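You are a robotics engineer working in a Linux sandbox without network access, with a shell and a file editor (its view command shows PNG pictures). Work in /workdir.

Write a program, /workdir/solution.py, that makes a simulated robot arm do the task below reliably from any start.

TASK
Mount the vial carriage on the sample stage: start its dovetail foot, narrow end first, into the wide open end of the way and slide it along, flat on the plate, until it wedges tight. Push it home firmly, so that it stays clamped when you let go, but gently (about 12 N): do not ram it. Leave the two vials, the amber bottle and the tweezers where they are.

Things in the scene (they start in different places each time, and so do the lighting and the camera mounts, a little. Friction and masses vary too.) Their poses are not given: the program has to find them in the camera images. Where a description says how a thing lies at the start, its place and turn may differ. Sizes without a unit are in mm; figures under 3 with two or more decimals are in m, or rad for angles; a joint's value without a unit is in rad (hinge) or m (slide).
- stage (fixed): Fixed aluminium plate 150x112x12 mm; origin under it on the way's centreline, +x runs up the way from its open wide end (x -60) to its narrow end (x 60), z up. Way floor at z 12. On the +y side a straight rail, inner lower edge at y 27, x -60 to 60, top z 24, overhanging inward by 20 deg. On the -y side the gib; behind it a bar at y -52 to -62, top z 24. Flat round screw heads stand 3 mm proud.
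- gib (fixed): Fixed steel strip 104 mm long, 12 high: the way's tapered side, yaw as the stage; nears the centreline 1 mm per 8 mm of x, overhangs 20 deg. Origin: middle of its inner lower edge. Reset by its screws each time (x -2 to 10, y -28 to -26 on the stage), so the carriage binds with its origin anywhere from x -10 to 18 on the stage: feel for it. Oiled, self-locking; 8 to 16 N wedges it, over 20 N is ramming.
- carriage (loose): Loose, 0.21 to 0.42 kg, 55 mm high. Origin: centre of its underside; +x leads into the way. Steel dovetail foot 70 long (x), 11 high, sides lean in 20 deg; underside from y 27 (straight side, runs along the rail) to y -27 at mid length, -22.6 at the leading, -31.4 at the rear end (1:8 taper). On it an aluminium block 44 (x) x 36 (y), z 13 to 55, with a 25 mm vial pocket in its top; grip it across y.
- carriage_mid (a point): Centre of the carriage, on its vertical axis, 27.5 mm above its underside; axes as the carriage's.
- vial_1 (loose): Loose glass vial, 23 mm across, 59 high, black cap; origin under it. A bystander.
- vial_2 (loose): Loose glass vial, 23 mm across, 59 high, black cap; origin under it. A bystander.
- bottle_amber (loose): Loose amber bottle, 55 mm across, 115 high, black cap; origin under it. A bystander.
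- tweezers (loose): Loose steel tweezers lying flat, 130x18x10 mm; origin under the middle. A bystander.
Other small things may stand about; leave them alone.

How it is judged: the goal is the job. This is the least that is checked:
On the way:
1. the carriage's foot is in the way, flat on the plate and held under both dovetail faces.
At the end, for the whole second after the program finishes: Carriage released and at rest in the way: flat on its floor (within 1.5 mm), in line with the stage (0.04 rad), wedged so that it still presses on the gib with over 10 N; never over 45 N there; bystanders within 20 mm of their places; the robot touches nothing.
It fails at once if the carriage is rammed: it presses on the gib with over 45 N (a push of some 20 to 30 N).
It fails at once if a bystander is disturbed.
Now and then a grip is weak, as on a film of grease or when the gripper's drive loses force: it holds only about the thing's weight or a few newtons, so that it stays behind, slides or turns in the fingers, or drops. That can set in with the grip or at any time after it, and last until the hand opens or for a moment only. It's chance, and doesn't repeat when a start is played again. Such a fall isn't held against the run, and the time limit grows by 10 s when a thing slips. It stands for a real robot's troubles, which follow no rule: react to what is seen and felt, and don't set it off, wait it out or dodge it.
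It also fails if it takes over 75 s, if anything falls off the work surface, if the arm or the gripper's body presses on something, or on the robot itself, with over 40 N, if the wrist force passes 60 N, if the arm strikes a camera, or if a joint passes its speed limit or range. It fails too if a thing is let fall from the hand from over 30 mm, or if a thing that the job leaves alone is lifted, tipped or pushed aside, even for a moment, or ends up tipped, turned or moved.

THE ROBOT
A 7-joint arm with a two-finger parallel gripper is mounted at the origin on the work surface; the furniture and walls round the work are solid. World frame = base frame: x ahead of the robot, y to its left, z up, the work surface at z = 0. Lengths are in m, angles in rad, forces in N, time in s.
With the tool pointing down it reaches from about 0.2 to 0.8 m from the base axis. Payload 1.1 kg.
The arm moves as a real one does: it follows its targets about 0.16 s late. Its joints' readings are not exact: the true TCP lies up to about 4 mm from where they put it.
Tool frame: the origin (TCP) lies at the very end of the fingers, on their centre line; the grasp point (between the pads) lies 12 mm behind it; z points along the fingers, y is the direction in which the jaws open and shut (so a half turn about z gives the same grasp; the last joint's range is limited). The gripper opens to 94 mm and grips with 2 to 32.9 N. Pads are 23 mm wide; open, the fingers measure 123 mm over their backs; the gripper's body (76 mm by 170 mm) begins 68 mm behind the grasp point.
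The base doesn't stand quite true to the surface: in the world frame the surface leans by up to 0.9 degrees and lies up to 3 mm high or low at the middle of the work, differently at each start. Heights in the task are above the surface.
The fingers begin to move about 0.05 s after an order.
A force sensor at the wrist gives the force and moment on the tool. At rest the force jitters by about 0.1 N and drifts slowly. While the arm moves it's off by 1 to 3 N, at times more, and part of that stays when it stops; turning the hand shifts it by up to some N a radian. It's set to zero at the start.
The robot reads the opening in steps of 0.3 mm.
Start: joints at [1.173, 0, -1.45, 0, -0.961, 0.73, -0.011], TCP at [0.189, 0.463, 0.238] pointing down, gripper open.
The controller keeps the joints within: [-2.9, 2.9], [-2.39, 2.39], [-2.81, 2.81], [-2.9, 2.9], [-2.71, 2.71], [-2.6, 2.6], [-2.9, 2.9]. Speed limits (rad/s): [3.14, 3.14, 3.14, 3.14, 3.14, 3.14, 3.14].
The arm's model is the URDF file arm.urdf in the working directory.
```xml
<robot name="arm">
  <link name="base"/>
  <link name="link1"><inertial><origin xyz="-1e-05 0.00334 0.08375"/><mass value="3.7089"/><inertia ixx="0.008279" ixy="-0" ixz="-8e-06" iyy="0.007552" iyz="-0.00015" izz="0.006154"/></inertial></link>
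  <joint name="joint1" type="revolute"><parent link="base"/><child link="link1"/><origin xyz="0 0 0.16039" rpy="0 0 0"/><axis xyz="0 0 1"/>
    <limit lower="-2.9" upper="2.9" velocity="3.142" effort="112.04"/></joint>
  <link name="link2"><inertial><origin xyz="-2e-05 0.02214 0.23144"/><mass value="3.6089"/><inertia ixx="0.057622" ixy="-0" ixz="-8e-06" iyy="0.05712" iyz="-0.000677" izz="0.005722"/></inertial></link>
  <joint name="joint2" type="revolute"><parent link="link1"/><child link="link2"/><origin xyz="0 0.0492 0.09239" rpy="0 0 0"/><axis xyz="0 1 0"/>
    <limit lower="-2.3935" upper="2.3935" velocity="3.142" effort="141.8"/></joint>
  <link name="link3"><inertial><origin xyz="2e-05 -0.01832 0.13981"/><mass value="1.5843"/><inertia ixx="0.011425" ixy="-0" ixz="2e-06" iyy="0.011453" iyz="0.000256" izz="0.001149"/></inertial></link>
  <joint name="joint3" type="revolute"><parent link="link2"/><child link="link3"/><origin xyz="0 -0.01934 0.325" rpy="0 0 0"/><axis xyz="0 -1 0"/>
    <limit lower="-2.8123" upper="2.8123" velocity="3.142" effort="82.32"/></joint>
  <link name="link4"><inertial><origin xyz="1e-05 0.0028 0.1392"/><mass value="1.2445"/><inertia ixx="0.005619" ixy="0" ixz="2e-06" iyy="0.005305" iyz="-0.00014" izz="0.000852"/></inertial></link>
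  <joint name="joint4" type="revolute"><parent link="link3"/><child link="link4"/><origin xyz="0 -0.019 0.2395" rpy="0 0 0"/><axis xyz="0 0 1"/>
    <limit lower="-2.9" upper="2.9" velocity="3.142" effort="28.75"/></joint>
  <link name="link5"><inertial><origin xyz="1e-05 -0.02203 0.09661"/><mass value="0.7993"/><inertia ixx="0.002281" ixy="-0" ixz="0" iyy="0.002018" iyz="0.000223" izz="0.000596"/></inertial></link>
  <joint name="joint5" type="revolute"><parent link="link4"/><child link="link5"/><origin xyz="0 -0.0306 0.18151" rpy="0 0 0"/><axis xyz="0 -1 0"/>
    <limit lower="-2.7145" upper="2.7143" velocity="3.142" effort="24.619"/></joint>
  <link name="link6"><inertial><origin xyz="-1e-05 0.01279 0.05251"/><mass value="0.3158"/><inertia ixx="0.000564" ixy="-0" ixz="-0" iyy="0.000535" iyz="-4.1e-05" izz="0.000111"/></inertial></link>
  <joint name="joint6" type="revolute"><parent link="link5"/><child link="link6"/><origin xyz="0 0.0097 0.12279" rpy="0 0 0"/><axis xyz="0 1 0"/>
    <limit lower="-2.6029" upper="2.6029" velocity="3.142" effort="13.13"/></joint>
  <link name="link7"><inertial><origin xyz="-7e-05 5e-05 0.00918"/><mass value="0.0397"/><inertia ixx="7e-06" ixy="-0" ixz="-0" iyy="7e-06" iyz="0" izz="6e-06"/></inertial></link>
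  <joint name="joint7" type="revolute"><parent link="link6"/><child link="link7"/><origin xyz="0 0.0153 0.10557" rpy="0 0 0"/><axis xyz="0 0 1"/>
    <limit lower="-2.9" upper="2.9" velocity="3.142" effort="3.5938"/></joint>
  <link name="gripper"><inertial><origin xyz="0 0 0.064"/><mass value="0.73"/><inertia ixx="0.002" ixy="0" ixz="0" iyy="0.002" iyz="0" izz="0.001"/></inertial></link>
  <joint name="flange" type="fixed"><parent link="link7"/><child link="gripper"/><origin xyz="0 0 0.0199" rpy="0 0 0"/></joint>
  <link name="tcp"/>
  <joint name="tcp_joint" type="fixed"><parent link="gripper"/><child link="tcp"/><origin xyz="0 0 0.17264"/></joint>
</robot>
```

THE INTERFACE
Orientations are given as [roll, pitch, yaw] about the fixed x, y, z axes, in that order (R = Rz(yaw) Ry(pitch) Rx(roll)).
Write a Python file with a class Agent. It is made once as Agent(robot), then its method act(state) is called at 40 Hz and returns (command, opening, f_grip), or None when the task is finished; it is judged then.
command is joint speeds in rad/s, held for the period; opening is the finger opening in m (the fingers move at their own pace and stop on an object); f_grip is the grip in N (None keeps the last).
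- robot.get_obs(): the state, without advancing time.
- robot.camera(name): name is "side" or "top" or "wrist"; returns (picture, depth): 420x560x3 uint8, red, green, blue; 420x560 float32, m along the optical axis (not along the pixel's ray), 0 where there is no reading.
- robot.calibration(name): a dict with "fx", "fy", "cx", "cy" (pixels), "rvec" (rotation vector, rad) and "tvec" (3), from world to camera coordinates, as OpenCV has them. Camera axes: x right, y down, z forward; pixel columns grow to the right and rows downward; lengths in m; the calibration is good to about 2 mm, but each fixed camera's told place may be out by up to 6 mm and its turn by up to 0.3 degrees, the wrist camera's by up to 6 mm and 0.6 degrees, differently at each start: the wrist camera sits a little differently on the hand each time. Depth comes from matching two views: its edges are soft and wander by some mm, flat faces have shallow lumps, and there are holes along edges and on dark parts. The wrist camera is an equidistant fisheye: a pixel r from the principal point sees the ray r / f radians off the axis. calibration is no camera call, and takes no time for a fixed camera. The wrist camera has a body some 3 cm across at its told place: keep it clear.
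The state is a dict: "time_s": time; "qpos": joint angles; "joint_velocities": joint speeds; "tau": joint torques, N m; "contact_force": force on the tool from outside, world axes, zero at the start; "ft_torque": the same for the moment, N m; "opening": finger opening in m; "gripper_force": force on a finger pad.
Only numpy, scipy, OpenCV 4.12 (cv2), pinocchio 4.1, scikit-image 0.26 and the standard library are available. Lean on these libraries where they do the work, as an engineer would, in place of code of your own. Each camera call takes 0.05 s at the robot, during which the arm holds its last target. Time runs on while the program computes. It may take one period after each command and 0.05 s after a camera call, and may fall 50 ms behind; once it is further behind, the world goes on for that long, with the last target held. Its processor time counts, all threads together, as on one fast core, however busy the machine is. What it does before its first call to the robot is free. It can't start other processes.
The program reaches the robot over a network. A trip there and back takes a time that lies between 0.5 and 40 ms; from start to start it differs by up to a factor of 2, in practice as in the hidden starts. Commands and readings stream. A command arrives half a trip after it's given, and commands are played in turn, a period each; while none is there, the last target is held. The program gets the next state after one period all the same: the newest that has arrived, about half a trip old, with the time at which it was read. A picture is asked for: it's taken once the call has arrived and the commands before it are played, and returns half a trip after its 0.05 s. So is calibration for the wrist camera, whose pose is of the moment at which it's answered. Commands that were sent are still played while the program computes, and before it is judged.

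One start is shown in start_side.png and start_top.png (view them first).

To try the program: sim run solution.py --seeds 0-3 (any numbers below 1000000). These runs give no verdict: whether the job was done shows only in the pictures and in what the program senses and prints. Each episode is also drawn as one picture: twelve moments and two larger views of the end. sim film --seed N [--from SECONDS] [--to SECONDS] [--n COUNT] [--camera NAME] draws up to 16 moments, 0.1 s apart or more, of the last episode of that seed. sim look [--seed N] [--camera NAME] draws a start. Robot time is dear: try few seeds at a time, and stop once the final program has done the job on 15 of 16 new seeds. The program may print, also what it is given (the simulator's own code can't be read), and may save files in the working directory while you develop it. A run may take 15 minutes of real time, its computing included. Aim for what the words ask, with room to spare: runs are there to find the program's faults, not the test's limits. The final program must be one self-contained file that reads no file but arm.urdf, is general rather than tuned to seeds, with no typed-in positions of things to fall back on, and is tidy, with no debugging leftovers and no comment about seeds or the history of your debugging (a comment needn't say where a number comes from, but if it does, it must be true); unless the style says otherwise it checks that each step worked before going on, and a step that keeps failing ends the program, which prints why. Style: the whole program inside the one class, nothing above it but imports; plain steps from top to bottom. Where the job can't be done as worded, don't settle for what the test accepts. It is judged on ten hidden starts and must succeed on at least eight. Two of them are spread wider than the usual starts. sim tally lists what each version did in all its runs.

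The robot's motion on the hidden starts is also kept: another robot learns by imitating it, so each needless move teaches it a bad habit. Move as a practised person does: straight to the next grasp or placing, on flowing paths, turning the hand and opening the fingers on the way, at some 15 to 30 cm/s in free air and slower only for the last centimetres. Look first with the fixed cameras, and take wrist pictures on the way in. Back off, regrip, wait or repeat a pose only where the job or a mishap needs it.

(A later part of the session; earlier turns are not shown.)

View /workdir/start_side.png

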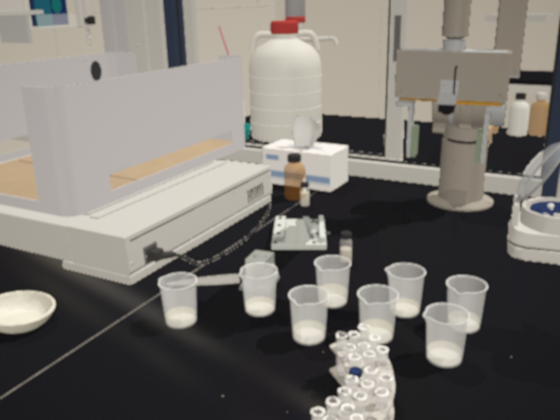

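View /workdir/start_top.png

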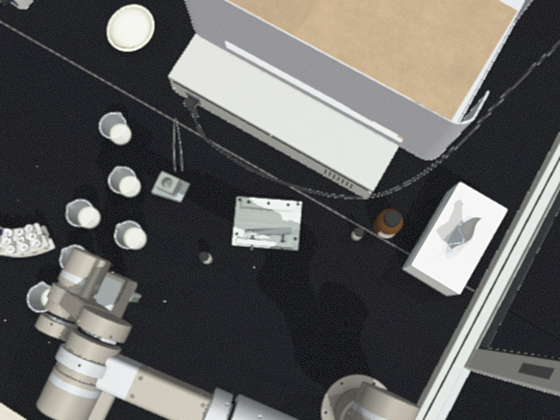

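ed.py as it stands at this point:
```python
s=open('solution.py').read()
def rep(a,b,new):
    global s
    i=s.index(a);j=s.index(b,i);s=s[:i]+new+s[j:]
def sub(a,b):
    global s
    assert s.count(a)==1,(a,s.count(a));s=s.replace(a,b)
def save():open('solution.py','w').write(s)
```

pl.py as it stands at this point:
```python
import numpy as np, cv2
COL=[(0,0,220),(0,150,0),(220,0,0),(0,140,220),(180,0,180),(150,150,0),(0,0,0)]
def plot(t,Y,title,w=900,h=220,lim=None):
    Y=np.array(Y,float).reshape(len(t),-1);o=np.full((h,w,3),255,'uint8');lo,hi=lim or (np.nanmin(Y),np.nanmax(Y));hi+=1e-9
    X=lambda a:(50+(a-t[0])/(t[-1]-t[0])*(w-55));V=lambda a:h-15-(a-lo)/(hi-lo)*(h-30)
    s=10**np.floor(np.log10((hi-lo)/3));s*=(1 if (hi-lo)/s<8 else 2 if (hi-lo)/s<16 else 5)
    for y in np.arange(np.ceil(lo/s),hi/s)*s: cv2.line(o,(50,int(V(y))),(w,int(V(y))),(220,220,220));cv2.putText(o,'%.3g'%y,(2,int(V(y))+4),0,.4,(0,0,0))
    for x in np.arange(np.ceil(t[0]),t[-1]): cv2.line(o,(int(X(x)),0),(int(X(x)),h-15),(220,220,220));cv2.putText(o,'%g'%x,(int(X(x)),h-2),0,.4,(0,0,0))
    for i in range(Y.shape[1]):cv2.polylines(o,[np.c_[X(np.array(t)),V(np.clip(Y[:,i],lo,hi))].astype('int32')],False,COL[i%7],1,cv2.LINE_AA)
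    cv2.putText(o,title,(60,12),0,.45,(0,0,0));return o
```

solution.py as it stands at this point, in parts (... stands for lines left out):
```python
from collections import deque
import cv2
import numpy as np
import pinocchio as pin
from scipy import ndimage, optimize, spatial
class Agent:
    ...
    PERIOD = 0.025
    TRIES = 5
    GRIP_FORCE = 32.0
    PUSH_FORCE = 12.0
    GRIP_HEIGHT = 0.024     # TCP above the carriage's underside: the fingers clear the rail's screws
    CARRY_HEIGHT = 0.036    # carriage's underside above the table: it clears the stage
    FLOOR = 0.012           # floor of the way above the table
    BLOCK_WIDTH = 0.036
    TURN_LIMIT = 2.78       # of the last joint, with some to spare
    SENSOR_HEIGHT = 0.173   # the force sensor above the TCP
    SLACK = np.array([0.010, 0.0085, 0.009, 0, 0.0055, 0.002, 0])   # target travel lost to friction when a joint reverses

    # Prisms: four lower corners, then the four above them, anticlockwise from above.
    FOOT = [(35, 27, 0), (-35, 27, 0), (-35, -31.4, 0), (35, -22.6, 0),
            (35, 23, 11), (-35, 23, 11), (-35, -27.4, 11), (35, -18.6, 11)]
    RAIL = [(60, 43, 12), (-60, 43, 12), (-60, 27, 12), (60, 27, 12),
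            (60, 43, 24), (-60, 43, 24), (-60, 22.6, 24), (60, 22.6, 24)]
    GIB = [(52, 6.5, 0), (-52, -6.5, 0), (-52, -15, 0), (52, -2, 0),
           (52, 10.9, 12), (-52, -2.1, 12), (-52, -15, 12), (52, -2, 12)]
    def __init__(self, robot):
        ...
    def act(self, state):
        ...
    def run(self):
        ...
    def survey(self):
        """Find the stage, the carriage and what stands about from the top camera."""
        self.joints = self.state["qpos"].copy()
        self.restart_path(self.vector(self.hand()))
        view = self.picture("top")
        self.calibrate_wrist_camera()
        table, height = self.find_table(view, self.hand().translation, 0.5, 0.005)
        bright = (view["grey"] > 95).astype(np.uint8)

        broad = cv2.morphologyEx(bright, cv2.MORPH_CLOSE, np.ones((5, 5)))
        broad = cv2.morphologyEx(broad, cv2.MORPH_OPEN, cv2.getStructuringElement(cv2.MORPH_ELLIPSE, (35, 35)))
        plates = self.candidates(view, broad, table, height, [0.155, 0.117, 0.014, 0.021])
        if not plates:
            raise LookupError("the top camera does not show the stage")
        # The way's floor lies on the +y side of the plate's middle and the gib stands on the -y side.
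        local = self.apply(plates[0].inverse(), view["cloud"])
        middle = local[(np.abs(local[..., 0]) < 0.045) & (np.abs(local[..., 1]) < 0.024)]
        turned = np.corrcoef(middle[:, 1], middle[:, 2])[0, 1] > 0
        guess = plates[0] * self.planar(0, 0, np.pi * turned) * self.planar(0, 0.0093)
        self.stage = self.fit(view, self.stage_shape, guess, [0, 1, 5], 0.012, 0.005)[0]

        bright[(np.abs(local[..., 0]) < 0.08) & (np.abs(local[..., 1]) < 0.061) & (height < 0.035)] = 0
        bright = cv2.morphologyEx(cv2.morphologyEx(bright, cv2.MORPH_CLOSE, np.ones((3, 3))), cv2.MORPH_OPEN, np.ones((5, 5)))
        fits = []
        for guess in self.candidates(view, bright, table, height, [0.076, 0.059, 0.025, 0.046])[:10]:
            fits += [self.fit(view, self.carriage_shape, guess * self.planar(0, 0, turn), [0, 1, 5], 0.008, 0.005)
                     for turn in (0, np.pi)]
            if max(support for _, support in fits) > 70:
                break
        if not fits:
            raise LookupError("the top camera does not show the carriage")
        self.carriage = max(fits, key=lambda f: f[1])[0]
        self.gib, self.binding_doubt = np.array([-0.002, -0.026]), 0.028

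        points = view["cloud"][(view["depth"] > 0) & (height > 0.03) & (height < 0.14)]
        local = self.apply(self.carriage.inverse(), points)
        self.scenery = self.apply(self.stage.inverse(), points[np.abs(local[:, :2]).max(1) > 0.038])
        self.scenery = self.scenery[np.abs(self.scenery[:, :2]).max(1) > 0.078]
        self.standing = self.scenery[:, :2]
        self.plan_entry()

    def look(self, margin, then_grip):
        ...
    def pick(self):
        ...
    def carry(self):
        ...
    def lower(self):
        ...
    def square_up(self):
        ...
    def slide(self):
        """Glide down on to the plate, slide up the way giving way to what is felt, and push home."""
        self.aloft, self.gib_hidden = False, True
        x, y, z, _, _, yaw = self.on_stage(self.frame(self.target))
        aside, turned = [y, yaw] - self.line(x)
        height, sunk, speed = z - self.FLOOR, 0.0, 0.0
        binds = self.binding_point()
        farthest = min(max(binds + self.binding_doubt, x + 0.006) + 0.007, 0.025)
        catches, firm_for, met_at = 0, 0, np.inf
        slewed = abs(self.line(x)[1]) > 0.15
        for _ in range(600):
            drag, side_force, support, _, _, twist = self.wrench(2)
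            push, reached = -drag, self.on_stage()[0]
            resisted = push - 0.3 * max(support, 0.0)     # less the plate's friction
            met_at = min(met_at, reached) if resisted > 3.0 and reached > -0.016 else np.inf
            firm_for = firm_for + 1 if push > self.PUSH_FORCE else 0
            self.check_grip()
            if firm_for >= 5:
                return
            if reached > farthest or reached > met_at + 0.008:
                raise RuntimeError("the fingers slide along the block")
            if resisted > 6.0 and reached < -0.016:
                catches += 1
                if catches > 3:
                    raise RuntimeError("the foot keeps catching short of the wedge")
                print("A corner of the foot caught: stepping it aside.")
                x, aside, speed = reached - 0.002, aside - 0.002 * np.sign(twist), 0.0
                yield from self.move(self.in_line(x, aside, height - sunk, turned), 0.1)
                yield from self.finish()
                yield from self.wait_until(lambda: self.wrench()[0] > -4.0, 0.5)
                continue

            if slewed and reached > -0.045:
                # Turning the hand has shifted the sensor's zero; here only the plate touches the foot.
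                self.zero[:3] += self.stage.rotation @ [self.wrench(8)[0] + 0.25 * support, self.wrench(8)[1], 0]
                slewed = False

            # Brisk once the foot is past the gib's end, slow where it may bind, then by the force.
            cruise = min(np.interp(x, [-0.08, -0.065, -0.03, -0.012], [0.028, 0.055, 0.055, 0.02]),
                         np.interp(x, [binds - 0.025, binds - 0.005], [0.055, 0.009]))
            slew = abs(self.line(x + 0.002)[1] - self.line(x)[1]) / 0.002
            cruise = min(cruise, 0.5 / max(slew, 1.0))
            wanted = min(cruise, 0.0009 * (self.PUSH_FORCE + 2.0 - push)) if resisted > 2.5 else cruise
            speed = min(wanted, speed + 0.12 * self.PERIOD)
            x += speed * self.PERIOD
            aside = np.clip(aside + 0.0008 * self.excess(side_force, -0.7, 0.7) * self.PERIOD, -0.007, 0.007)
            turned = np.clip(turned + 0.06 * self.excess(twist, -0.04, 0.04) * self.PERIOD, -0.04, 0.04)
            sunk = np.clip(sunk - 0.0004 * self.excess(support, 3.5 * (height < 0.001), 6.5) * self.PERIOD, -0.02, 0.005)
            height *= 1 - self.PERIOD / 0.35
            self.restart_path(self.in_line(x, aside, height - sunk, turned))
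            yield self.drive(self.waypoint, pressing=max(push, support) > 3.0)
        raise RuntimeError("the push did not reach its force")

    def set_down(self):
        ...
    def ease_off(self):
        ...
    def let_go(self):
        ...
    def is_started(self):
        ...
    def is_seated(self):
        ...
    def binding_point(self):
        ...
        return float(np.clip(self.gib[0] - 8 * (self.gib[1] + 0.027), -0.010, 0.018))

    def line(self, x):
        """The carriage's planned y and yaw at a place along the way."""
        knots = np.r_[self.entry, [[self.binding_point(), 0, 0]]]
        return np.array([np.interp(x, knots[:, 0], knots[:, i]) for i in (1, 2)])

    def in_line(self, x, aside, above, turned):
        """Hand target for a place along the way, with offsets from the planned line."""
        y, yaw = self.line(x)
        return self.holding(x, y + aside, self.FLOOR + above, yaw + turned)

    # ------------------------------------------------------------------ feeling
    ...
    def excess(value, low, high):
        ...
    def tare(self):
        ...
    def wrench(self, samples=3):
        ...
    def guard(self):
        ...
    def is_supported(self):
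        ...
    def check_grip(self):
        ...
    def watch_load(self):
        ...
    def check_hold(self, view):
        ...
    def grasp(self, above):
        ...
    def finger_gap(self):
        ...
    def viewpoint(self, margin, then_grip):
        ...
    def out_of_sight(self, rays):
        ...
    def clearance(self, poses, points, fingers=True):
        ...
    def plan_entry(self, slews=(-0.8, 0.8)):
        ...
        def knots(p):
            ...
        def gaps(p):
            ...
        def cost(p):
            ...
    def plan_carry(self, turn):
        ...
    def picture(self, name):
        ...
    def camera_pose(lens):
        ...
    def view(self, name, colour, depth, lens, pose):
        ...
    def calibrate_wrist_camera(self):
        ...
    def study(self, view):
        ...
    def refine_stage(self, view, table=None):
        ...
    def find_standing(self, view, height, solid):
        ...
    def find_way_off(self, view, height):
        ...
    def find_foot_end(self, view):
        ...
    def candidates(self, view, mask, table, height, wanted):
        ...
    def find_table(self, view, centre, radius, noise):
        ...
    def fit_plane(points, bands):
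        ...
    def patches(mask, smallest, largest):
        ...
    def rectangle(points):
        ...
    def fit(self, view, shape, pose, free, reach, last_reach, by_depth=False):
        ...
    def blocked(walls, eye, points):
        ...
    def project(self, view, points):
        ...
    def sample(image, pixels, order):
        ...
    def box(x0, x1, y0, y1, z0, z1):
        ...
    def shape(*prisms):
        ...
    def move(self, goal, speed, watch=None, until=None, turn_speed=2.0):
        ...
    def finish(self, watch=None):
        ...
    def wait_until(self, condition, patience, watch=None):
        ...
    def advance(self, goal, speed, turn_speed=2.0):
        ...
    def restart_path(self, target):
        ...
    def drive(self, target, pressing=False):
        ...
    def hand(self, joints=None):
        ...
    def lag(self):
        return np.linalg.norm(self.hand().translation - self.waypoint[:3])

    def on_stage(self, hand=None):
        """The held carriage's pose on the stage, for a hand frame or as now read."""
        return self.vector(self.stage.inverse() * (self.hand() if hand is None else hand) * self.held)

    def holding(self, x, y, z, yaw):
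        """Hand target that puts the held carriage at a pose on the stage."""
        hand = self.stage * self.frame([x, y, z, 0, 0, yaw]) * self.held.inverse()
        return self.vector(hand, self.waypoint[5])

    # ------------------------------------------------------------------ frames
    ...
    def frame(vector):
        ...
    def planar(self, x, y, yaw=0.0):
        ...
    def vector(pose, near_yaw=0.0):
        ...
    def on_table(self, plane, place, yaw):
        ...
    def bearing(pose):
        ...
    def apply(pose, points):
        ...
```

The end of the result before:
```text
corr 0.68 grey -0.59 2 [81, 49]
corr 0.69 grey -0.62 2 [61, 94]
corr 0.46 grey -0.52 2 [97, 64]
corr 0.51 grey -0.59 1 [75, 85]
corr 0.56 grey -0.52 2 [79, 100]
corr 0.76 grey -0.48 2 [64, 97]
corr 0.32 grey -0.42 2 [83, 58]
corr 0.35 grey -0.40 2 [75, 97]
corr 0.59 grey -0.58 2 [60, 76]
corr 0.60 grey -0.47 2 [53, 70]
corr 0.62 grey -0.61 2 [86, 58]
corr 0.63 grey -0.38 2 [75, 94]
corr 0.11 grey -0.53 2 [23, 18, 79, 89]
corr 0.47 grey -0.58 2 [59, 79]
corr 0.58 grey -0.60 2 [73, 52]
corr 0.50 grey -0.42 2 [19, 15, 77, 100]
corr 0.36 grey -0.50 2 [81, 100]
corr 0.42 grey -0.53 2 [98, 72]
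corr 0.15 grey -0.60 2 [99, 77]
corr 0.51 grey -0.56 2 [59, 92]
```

```bash
cd /workdir; python - <<'E'
from ed import *
rep("        # The way's floor lies on the +y side","        guess = plates[0]",'''        # The gib, raised and darker than the plate, lies on the -y side of the plate's middle.
        local = self.apply(plates[0].inverse(), view["cloud"])
        middle = (np.abs(local[..., 0]) < 0.045) & (np.abs(local[..., 1]) < 0.024)
        _, rises, brightens = np.corrcoef([local[middle, 1], local[middle, 2], view["grey"][middle]])[0]
        turned = rises > brightens
''')
sub("for _, support in fits) > 70","for _, support in fits) > 60")
save()
E
cat > pull.py <<'E'
def run(s):
    yield from Base.run(s)
    s.phase='pull';yield from Base.pick(s);yield from s.wait_until(lambda:False,.4);x0=s.on_stage()[0];F=[]
    for i in range(140):
        s.restart_path(s.target-np.r_[s.stage.rotation[:,0]*.004*.025,0,0,0]);yield s.drive(s.waypoint,True)
        F.append(np.r_[(s.on_stage()[0]-x0)*1e3,s.wrench(1)[:3]])
        if F[-1][0]<-3:break
    print(np.array(F)[::4].T)
Agent.run=run
E
cat solution.py devtail.py pull.py > dev.py; sim run dev.py --seeds 10-12 | grep -v "foot end\|let_go\|drawn"
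```

```text
seed 10: ran (16.22 s, 0.2 s of it while the program computed)
  peaks (forces smoothed over 0.04 s; joint_speed as a share of its limit): {'wrist_N': 17.98, 'joint_speed': 0.51}
  printed:
     0.00- 1.89 look carriage on stage [-146.1  -15.8   -0.     0.     0.   -91.6] gib [  8.4 -27.9] bind 15.3
     1.89- 3.47 pick held [  -1.1    0.   -25.     0.    -0.1 -180. ] off [  -0.6 -180. ] entry [-99.  -6.   0.] gaps 3.0 1000.0
     3.47- 5.42 carry route h 36 stage moved [0. 0. 0. 0. 0. 0.] gib [  8.4 -27.9]
     5.42- 6.09 lower at [-99.1  -6.9  21.8  -0.   -0.1   0.1] w [-0.  -0.2  0.3  3.9  1.3  0.3]
     6.09-10.67 slide at [14.2 -0.7 13.1  0.1  0.2 -0.1] w [-12.6  -1.9   2.2  16.1 -59.1 -17.7]
    11.14-11.85 look carriage on stage [12.8 -0.3 11.7  0.   0.   0.5] gib [  8.4 -27.9] bind 15.3
    The carriage is wedged in the way.
    [[-0.   0.  -0.1 -0.3 -0.5 -0.7 -1.  -1.4 -1.7 -2.2 -2.5 -2.9]
     [-0.5 -0.5  1.8  3.1  3.4  3.5  4.1  4.3  4.3  3.9  3.7  3.8]
     [ 0.1  0.1  1.7  2.9  3.6  4.7  4.2  4.3  4.5  3.8  4.5  4.6]
     [ 0.5  0.6  0.4  7.7  9.1 10.8 13.2 15.4 17.2 15.6 15.2 15.3]]
    id 2351
seed 11: ran (17.51 s, 0.14 s of it while the program computed)
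  peaks (forces smoothed over 0.04 s; joint_speed as a share of its limit): {'wrist_N': 32.63, 'joint_speed': 0.47}
  printed:
     0.00- 1.93 look carriage on stage [-193.5   43.6    0.     0.     0.    35. ] gib [  1.8 -26.2] bind -4.4
     1.93- 3.42 pick held [  0.3   0.  -25.    0.   -0.    0. ] off [-1.2  0. ] entry [-99.  -6.   0.] gaps 3.0 26.4
     3.42- 5.17 carry route h 36 stage moved [ 0.8 -0.7  0.6  0.1 -0.   0.3] gib [  0.  -26.1]
     5.17- 5.86 lower at [-98.1  -5.9  21.7  -0.1  -0.   -0.2] w [-0.1  0.6 -0.1 -8.7  2.   0.3]
     5.86- 9.73 slide at [-6.5  0.2 12.6  0.2  0.4  0.1] w [-12.7  -0.4   2.7 -28.  -63.8   0.9]
    10.23-10.93 look carriage on stage [-7.7 -0.6 11.9  0.  -0.   0.7] gib [  0.  -26.1] bind -7.0
    The carriage is wedged in the way.
    [[ 0.   0.   0.   0.   0.   0.   0.   0.   0.   0.1  0.1  0.1  0.1  0.1  0.1  0.1  0.2  0.2  0.2  0.3  0.3  0.3  0.3  0.3  0.4  0.4  0.4  0.4  0.3 -0.9 -1.5 -2.  -2.4 -2.8]
     [-0.8 -0.8 -0.8 -0.9 -1.1 -1.2 -1.1 -0.9 -0.3  0.2  0.6  1.   1.7  2.4  2.9  3.5  4.9  5.9  6.9  7.4  8.4  9.1 10.2 11.2 11.9 12.6 13.5 14.3 13.6  7.1  6.8  6.7  6.7  6.7]
     [-1.4 -1.1 -1.3 -1.2 -1.  -0.9 -0.7 -0.7 -1.1 -1.7 -2.7 -3.1 -4.1 -4.6 -5.  -5.1 -4.8 -5.1 -5.1 -5.6 -5.5 -5.3 -5.8 -5.9 -5.7 -5.3 -5.8 -5.3 -5.5 -4.3 -4.3 -4.5 -4.8 -4.8]
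     [-0.1 -0.2  1.6  8.1 10.7 13.6 16.3 16.8 17.5 18.2 18.6 19.2 20.  20.5 21.2 21.9 22.5 23.2 23.5 24.5 25.  25.5 26.1 26.7 27.2 26.9 28.  28.7 28.9 23.4 23.8 23.7 23.6 23.8]]
    id 2350
seed 12: ran (17.62 s, 0.15 s of it while the program computed)
  peaks (forces smoothed over 0.04 s; joint_speed as a share of its limit): {'wrist_N': 33.13, 'joint_speed': 0.7}
  printed:
     0.00- 1.96 look carriage on stage [-68.  115.3  -0.2   0.    0.   76.4] gib [ -2. -26.] bind -10.0
     1.96- 3.41 pick held [ -0.7   0.  -25.    0.    0.1   0. ] off [-1. -0.] entry [-99.  -6.   0.] gaps 2.5 1000.0
     3.41- 5.28 carry route h 36 stage moved [ 1.6 -0.8  0.2  0.1 -0.2  0. ] gib [  2.8 -27.7]
     5.28- 5.96 lower at [-98.5  -6.5  21.7  -0.1  -0.1   0. ] w [-0.1  0.2 -0.  -3.8 -2.2 -0.2]
     5.96-10.21 slide at [ 6.3 -0.3 12.4  0.2  0.4 -0.1] w [-12.8  -0.7   1.1 -28.8 -45.2  -2.2]
    10.71-11.44 look carriage on stage [ 5.8 -0.2 11.8  0.   0.  -0.3] gib [  2.8 -27.7] bind 8.1
    The carriage is wedged in the way.
    [[  0.    0.    0.    0.    0.    0.    0.    0.    0.    0.1   0.1   0.1   0.1   0.1   0.2   0.2   0.2   0.2   0.3   0.3   0.3   0.3   0.3  -0.1  -0.7  -1.1  -1.6  -2.   -2.4  -2.8]
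     [ -1.2  -1.4  -1.2  -0.7  -0.1   0.1  -0.   -0.3   0.6   1.3   2.1   2.3   2.9   3.5   4.    4.4   5.4   5.6   6.1   9.   10.4  10.9  11.4   9.6   8.2   7.6   7.3   7.2   6.6   7.2]
     [ -6.1  -6.4  -6.3  -6.8  -7.7  -7.8  -7.4  -7.6  -8.3  -8.8  -9.2  -9.6 -10.  -10.3 -10.9 -11.3 -11.8 -11.8 -12.2 -10.6  -9.5  -9.5  -9.6 -10.1  -9.8  -9.6  -9.8  -9.5  -9.6  -9.5]
     [  3.6   3.3   3.5   7.6  12.8  16.8  19.6  20.5  21.2  21.9  22.9  23.6  24.   24.3  25.   25.8  26.3  27.1  27.8  28.   28.6  29.3  30.2  28.5  27.2  26.8  26.4  26.2  26.4  26.7]]
    id 2352
3 run
```

```bash
cd /workdir; cat > show2.py <<'E'
import pickle,sys,numpy as np,cv2
from pl import *
cols=[]
for f in sys.argv[1:]:
    log,views=pickle.load(open('data/r_%s.pkl'%f,'rb'));te=[d['st']['time_s'] for d in log if d['phase']=='slide'][-1];L=[d for d in log if te-3.5<d['st']['time_s']<te+.2 and 'c' in d]
    t=np.array([d['st']['time_s'] for d in L]);c=np.array([d['c'] for d in L]);ct=np.array([d['ct'] for d in L]);w=np.array([d['w'] for d in L]);k=dict(w=1900//max(2,len(sys.argv)-1),h=230);xe=c[-10,0]*1e3
    cols.append(np.vstack([plot(t,np.c_[c[:,0],ct[:,0]]*1e3,f+' x',lim=(xe-10,xe+6),**k),plot(t,np.c_[c[:,1],ct[:,1],c[:,2]-.012,ct[:,2]-.012]*1e3,'y,yt,z,zt',lim=(-3,3),**k),plot(t,c[:,3:]*57.3,'rpy',lim=(-.8,.8),**k),plot(t,w[:,:3],'F',**k),plot(t,w[:,3:],'M',**k)]))
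cv2.imwrite('a.png',np.hstack(cols))
E
python show2.py 2351 2350 2352; python - <<'E'
import pickle,numpy as np
np.set_printoptions(precision=2,suppress=True,linewidth=200)
for f in(2351,2350):
    log,v=pickle.load(open('data/r_%d.pkl'%f,'rb'));L=[d for d in log if d['phase']=='pull'];i=[k for k,d in enumerate(L) if d['st']['opening']<.045][0]
    for d in L[i:i+30:2]:print(f,d['st']['time_s'],d['st']['opening'].__round__(4),d['st']['gripper_force'].__round__(1),d['w'],d['c']*[1e3,1e3,1e3,57,57,57])
E
```

View /workdir/a.png

```text
2351 13.275 0.0426 0.0 [ 0.13 -0.22  0.3   0.04  0.02 -0.  ] [13.87 -0.68 10.68 -0.04 -0.14  0.58]
2351 13.325 0.0358 31.9 [ 2.12  2.08  7.8  -0.05 -0.04 -0.09] [12.78  0.05 11.73  0.08  0.    0.5 ]
2351 13.425 0.0358 31.9 [-0.49 -0.01  0.53 -0.03 -0.03 -0.1 ] [12.65  0.05 11.77  0.07  0.01  0.49]
2351 13.475 0.0358 31.9 [-0.6   0.08  0.2  -0.05 -0.05 -0.09] [12.65  0.05 11.77  0.07  0.01  0.49]
2351 13.525 0.0358 31.9 [-0.73 -0.11  0.38 -0.03 -0.08 -0.09] [12.65  0.05 11.77  0.07  0.01  0.49]
2351 13.575 0.0358 31.9 [-0.74  0.03  0.48 -0.05 -0.08 -0.1 ] [12.65  0.06 11.77  0.07  0.01  0.49]
2351 13.625 0.0358 31.9 [-0.66 -0.04  0.52 -0.03 -0.06 -0.1 ] [12.65  0.05 11.77  0.07  0.01  0.49]
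2351 13.675 0.0358 31.9 [-0.57 -0.29  0.47  0.01 -0.05 -0.1 ] [12.65  0.04 11.77  0.07  0.01  0.49]
2351 13.725 0.0358 31.9 [-0.46 -0.01  0.48 -0.04 -0.02 -0.09] [12.65  0.05 11.77  0.07  0.01  0.49]
2351 13.775 0.0358 31.9 [-0.54  0.08  0.49 -0.06 -0.04 -0.09] [12.65  0.05 11.77  0.07  0.01  0.49]
2351 13.825 0.0358 31.9 [-0.64 -0.21  0.53 -0.   -0.06 -0.13] [12.65  0.05 11.77  0.07  0.01  0.5 ]
2351 13.875 0.0358 31.9 [-0.59 -0.04  0.47 -0.03 -0.04 -0.14] [12.65  0.05 11.77  0.07  0.01  0.51]
2351 13.925 0.0358 31.9 [-0.63 -0.15  0.44 -0.02 -0.06 -0.14] [12.65  0.04 11.77  0.07  0.01  0.51]
2351 13.975 0.0358 31.9 [ 1.01  1.05  0.47 -0.05 -0.05 -0.14] [12.63  0.04 11.77  0.08  0.01  0.52]
2351 14.025 0.0358 31.9 [ 1.8   2.04  0.89 -0.03 -0.03 -0.17] [12.47  0.   11.77  0.09  0.01  0.54]
2350 12.3333 0.0426 0.0 [ 0.6   0.28 -0.15 -0.05  0.11 -0.  ] [-7.53 -1.23 10.9  -0.1  -0.02  0.7 ]
2350 12.3833 0.0358 32.0 [ 0.8   0.5   2.54 -0.27 -0.04 -0.41] [-7.67 -0.41 11.95  0.01  0.    0.67]
2350 12.4833 0.0358 32.0 [-1.07 -1.31 -0.23 -0.23 -0.07 -0.42] [-7.66 -0.4  11.95  0.01 -0.    0.67]
2350 12.5333 0.0358 32.0 [-0.89 -1.42 -0.11 -0.21 -0.04 -0.43] [-7.66 -0.4  11.96  0.01 -0.    0.67]
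2350 12.5833 0.0358 32.0 [-0.67 -1.29 -0.29 -0.24  0.01 -0.42] [-7.66 -0.39 11.95  0.02 -0.    0.67]
2350 12.6333 0.0358 32.0 [-0.9  -1.12 -0.25 -0.27 -0.04 -0.43] [-7.66 -0.39 11.95  0.01 -0.    0.67]
2350 12.6833 0.0358 32.0 [-0.65 -1.24 -0.37 -0.25  0.02 -0.43] [-7.65 -0.39 11.95  0.01 -0.    0.67]
2350 12.7333 0.0358 32.0 [-0.64 -1.17 -0.26 -0.26  0.01 -0.42] [-7.66 -0.4  11.95  0.01 -0.    0.67]
2350 12.7833 0.0358 32.0 [-0.63 -1.33 -0.29 -0.24  0.02 -0.42] [-7.66 -0.4  11.95  0.01 -0.    0.67]
2350 12.8333 0.0358 32.0 [-0.66 -1.24 -0.05 -0.25  0.01 -0.42] [-7.66 -0.4  11.95  0.01 -0.    0.67]
2350 12.8833 0.0358 32.0 [-0.79 -0.99 -0.25 -0.3  -0.02 -0.42] [-7.65 -0.4  11.95  0.01 -0.    0.67]
2350 12.9333 0.0358 32.0 [-0.83 -1.32 -0.16 -0.24 -0.02 -0.42] [-7.66 -0.4  11.95  0.01 -0.    0.67]
2350 12.9833 0.0358 32.0 [-0.7  -1.36 -0.26 -0.23  0.   -0.42] [-7.65 -0.4  11.94  0.01 -0.    0.67]
2350 13.0333 0.0358 32.0 [-0.79 -1.29 -0.22 -0.24 -0.01 -0.42] [-7.65 -0.4  11.95  0.01 -0.    0.67]
2350 13.0833 0.0358 32.0 [-0.68 -1.64  5.   -0.19 -0.01 -0.42] [-7.65 -0.4  11.94  0.01 -0.01  0.67]
```

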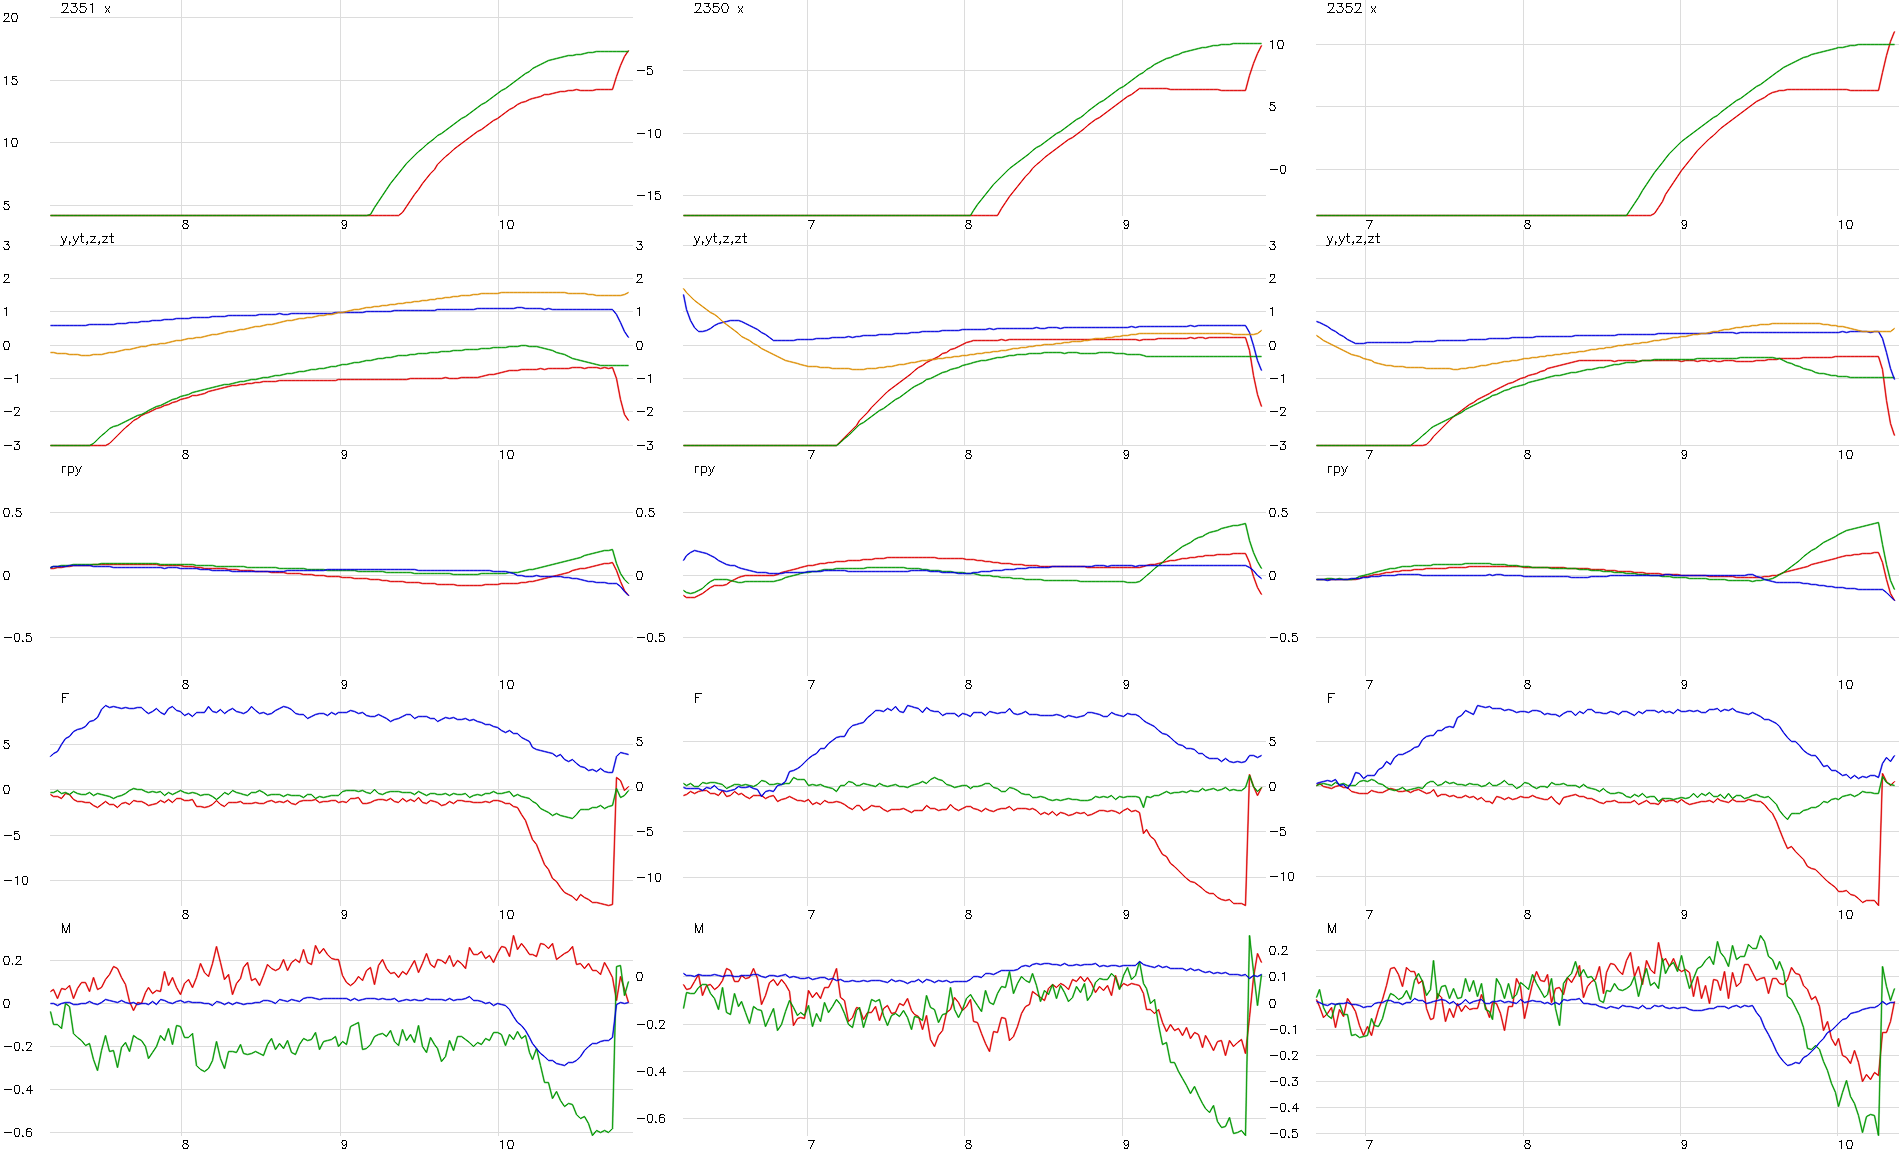

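```bash
cd /workdir; cat > pull.py <<'E'
def run(s):
    yield from Base.run(s)
    print('   done at %.2f'%s.state['time_s'])
    s.phase='pull';x=s.vector(s.stage.inverse()*s.carriage)[0];flip=s.vector(s.held)[5];s.opening=0.
    at=lambda dx,z:s.vector(s.stage*s.frame([x+dx,0,.012+z,0,.12,0])*s.planar(0,0,flip),s.waypoint[5])
    yield from s.move(at(.046,.07),.15);yield from s.move(at(.046,.018),.1);yield from s.move(at(.039,.018),.012);yield from s.finish();yield from s.wait_until(lambda:False,.2);s.tare();F=[]
    for i in range(130):
        s.restart_path(s.target-np.r_[s.stage.rotation[:,0]*.005*.025,0,0,0]);yield s.drive(s.waypoint,True)
        F.append(np.r_[((s.stage.inverse()*s.hand()).translation[0]-x)*1e3,s.wrench(1)])
        if F[-1][0]<29.5:break
    F=np.array(F);k=np.argmax(np.convolve(F[:,1],np.ones(3)/3,'same'));print('BREAKOUT %.1f N, sliding %.1f'%(F[k-1:k+2,1].mean(),F[-6:,1].mean()),'at',F[k]*[1,1,1,1,100,100,100]);print(F[::4,1])
Agent.run=run
E
cat > pull.sh <<'E'
cat solution.py devtail.py pull.py > dev.py; echo "FAULT=${2:-None}" >> dev.py; sim run dev.py --seeds $1 | grep -v "foot end\|let_go\|drawn\|printed\| lower \|pick held\|carry route" | tee out.txt
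E
sh pull.sh 10,2,13
```

```text
seed 10: ran (17.13 s, 0.18 s of it while the program computed)
  peaks (forces smoothed over 0.04 s; joint_speed as a share of its limit): {'wrist_N': 12.57, 'joint_speed': 0.51}
     0.00- 1.88 look carriage on stage [-146.1  -15.8   -0.1    0.     0.   -91.6] gib [  9.4 -27.6] bind 14.0
     6.08-10.80 slide at [14.2 -0.7 13.   0.1  0.2 -0.1] w [-12.5  -1.6   2.7  14.2 -60.5 -14.3]
    11.28-11.98 look carriage on stage [12.8 -0.2 11.5 -0.   0.   0.7] gib [  9.4 -27.6] bind 14.0
    The carriage is wedged in the way.
       done at 11.98
    BREAKOUT 0.7 N, sliding 0.6 at [29.5  0.8  0.3 -0.6 -2.5  4.8 -0.1]
    [ 0.2  0.1  0.2  0.3 -0.1 -0.2 -0.  -0.3 -0.2 -0.  -0.2  0.4  0.3  0.4  0.5  0.7  0.6  0.7  0.7  0.4]
    id 2449
seed 2: ran (17.21 s, 0.27 s of it while the program computed)
  peaks (forces smoothed over 0.04 s; joint_speed as a share of its limit): {'wrist_N': 12.3, 'joint_speed': 0.18}
     0.00- 1.76 look carriage on stage [-205.   122.1    0.     0.     0.   -26.1] gib [  6.7 -26.8] bind 5.1
     6.73-10.78 slide at [ 2.3 -1.4 11.8  0.1  0.5  0. ] w [-12.6  -0.6   1.5 -20.9 -72.8  -2.6]
    11.28-11.98 look carriage on stage [ 2.3 -0.  11.9  0.   0.  -1. ] gib [  6.7 -26.8] bind 5.1
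    The carriage is wedged in the way.
       done at 11.98
    BREAKOUT 2.8 N, sliding 0.4 at [34.2  3.3  1.   0.5  0.3  1.7 -0.8]
    [ 0.3 -0.2  0.4  0.1  0.1  0.2 -0.2  0.1 -0.4  0.2  0.9  2.4  0.4  0.3  0.5  0.4  0.4  0.5  0.2  0.3  0.5]
    id 2454
seed 13: ran (15.71 s, 0.13 s of it while the program computed)
  peaks (forces smoothed over 0.04 s; joint_speed as a share of its limit): {'wrist_N': 12.76, 'joint_speed': 0.53}
     0.00- 1.98 look carriage on stage [-159.8  -60.1   -0.3   -0.     0.    10.6] gib [ -0.3 -27.1] bind 0.4
     5.75- 9.03 slide at [-8.2 -0.3 12.1  0.1  0.2 -0. ] w [-12.8  -1.7   4.9 -27.7 -40.7 -16.1]
     9.53-10.23 look carriage on stage [-9.3 -0.3 11.4  0.   0.  -0.7] gib [ -0.2 -26.4] bind -5.3
    The carriage is wedged in the way.
       done at 10.23
    BREAKOUT 7.7 N, sliding 0.8 at [33.9  7.7  0.1  2.9  2.1  5.6  0.6]
    [-0.  -0.3 -0.1  0.1  0.   0.3 -0.3  0.3  0.1  0.4  0.4  0.2  3.7  7.   0.2  0.9  0.9  0.8  0.7  0.9  0.9]
    id 2452
3 run
```

```bash
cd /workdir; python - <<'E'
from ed import *
sub("SENSOR_HEIGHT = 0.173 ","SENSOR_HEIGHT = 0.19  ")
sub("drag, side_force, support, _, _, twist = self.wrench(2)","drag, side_force, support, _, tipping, twist = self.wrench(2)")
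sub("height, sunk, speed = z - self.FLOOR, 0.0, 0.0","height, sunk, tipped, speed = z - self.FLOOR, 0.0, 0.0, 0.0")
sub("firm_for = firm_for + 1 if push > self.PUSH_FORCE else 0","flat = abs(tipping) < 0.15 and abs(twist) < 0.12 and support > 5.0\n            firm_for = firm_for + 1 if push > self.PUSH_FORCE else 0")
sub("if firm_for >= 5:","if firm_for >= (5 if flat else 80):")
sub("sunk - 0.0004 * self.excess(support, 3.5 * (height < 0.001), 6.5) * self.PERIOD, -0.02, 0.005)\n",
"sunk - 0.0005 * self.excess(support, least, least + 3.5) * self.PERIOD, -0.02, 0.008)\n            tipped = np.clip(tipped + 0.06 * self.excess(tipping, -0.04, 0.12) * (x > -0.05) * self.PERIOD, -0.06, 0.06)\n")
sub("            aside = np.clip(aside +","            least = (3.5 + 0.4 * max(resisted, 0.0)) * (height < 0.001)\n            aside = np.clip(aside +")
sub("self.restart_path(self.in_line(x, aside, height - sunk, turned))","self.restart_path(self.in_line(x, aside, height - sunk, turned, tipped))")
sub("def in_line(self, x, aside, above, turned):","def in_line(self, x, aside, above, turned, tipped=0.0):")
sub("self.FLOOR + above, yaw + turned)","self.FLOOR + above, yaw + turned, tipped)")
sub("def holding(self, x, y, z, yaw):","def holding(self, x, y, z, yaw, pitch=0.0):")
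sub("[x, y, z, 0, 0, yaw]) * self.held","[x, y, z, 0, pitch, yaw]) * self.held")
save()
E
sh pull.sh 10,2,11; python show2.py $(grep " id " out.txt | awk '{print $2}')
```

View /workdir/a.png

```text
seed 10: ran (18.89 s, 0.17 s of it while the program computed)
  peaks (forces smoothed over 0.04 s; joint_speed as a share of its limit): {'wrist_N': 16.27, 'joint_speed': 0.51}
     0.00- 1.86 look carriage on stage [-146.1  -15.8   -0.2    0.     0.   -91.6] gib [  8.3 -27.7] bind 14.0
     6.06-12.46 slide at [15.5 -0.6 12.8  0.3 -0.7 -0.1] w [-13.4  -1.8   4.9 -57.6   9.7  -0.2]
    12.96-13.67 look carriage on stage [13.8 -0.2 11.3 -0.   0.   0.5] gib [  8.3 -27.7] bind 14.0
    The carriage is wedged in the way.
       done at 13.67
    BREAKOUT 11.2 N, sliding 0.8 at [33.3 11.2 -0.4  4.9  2.7 28.7 -0.2]
    [ 0.4  0.3  0.2  0.2  0.4  0.5  0.3  0.2  0.1  0.2 -0.   0.2  3.9  7.6  8.1  9.4 10.3 11.4  0.9  1.   0.7]
    id 2525
seed 2: ran (18.44 s, 0.28 s of it while the program computed)
  peaks (forces smoothed over 0.04 s; joint_speed as a share of its limit): {'wrist_N': 16.52, 'joint_speed': 0.18}
     0.00- 1.73 look carriage on stage [-205.   121.9    0.2    0.     0.   -26.1] gib [  6.8 -26.6] bind 3.8
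     6.72-11.87 slide at [ 1.9 -1.3 13.3  0.3 -0.4 -0.1] w [-15.1  -0.2   4.7 -86.2  -5.3   1.4]
    12.37-13.07 look carriage on stage [ 2.6  0.3 11.7  0.   0.  -0.2] gib [  6.8 -26.6] bind 3.8
    The carriage is wedged in the way.
       done at 13.07
    BREAKOUT 13.0 N, sliding 0.4 at [33.9 13.1 -0.2  8.4  0.2 36.5  1.1]
    [ 0.   0.1 -0.2 -0.  -0.1 -0.3 -0.1 -0.1 -0.2 -0.1 -0.2  2.8  3.4  5.2  6.8  7.7  9.1 10.1 11.3 12.5  0.9  0.6  0.3]
    id 2523
seed 11: ran (17.37 s, 0.13 s of it while the program computed)
  peaks (forces smoothed over 0.04 s; joint_speed as a share of its limit): {'wrist_N': 15.38, 'joint_speed': 0.47}
     0.00- 1.92 look carriage on stage [-193.6   43.6    0.2   -0.     0.    35.1] gib [  0.8 -26. ] bind -7.2
     5.85-10.50 slide at [-6.   0.3 12.8  0.4 -0.3  0.1] w [-14.6  -0.5   9.9 -89.1 -14.8   0.3]
    11.00-11.70 look carriage on stage [-7.3 -0.5 11.9  0.   0.  -0.6] gib [ -0.1 -26.2] bind -6.6
    The carriage is wedged in the way.
       done at 11.70
    BREAKOUT 10.7 N, sliding 0.5 at [33.1 10.6 -0.3  8.6 -3.2 19.2 -0.5]
    [-0.1  0.  -0.1  0.1  0.  -0.2  0.  -0.  -0.  -0.4 -0.1 -0.4  0.8  1.   2.7  4.5  6.2  7.3  8.3  9.6 10.6  1.5  0.5]
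    id 2524
3 run
```

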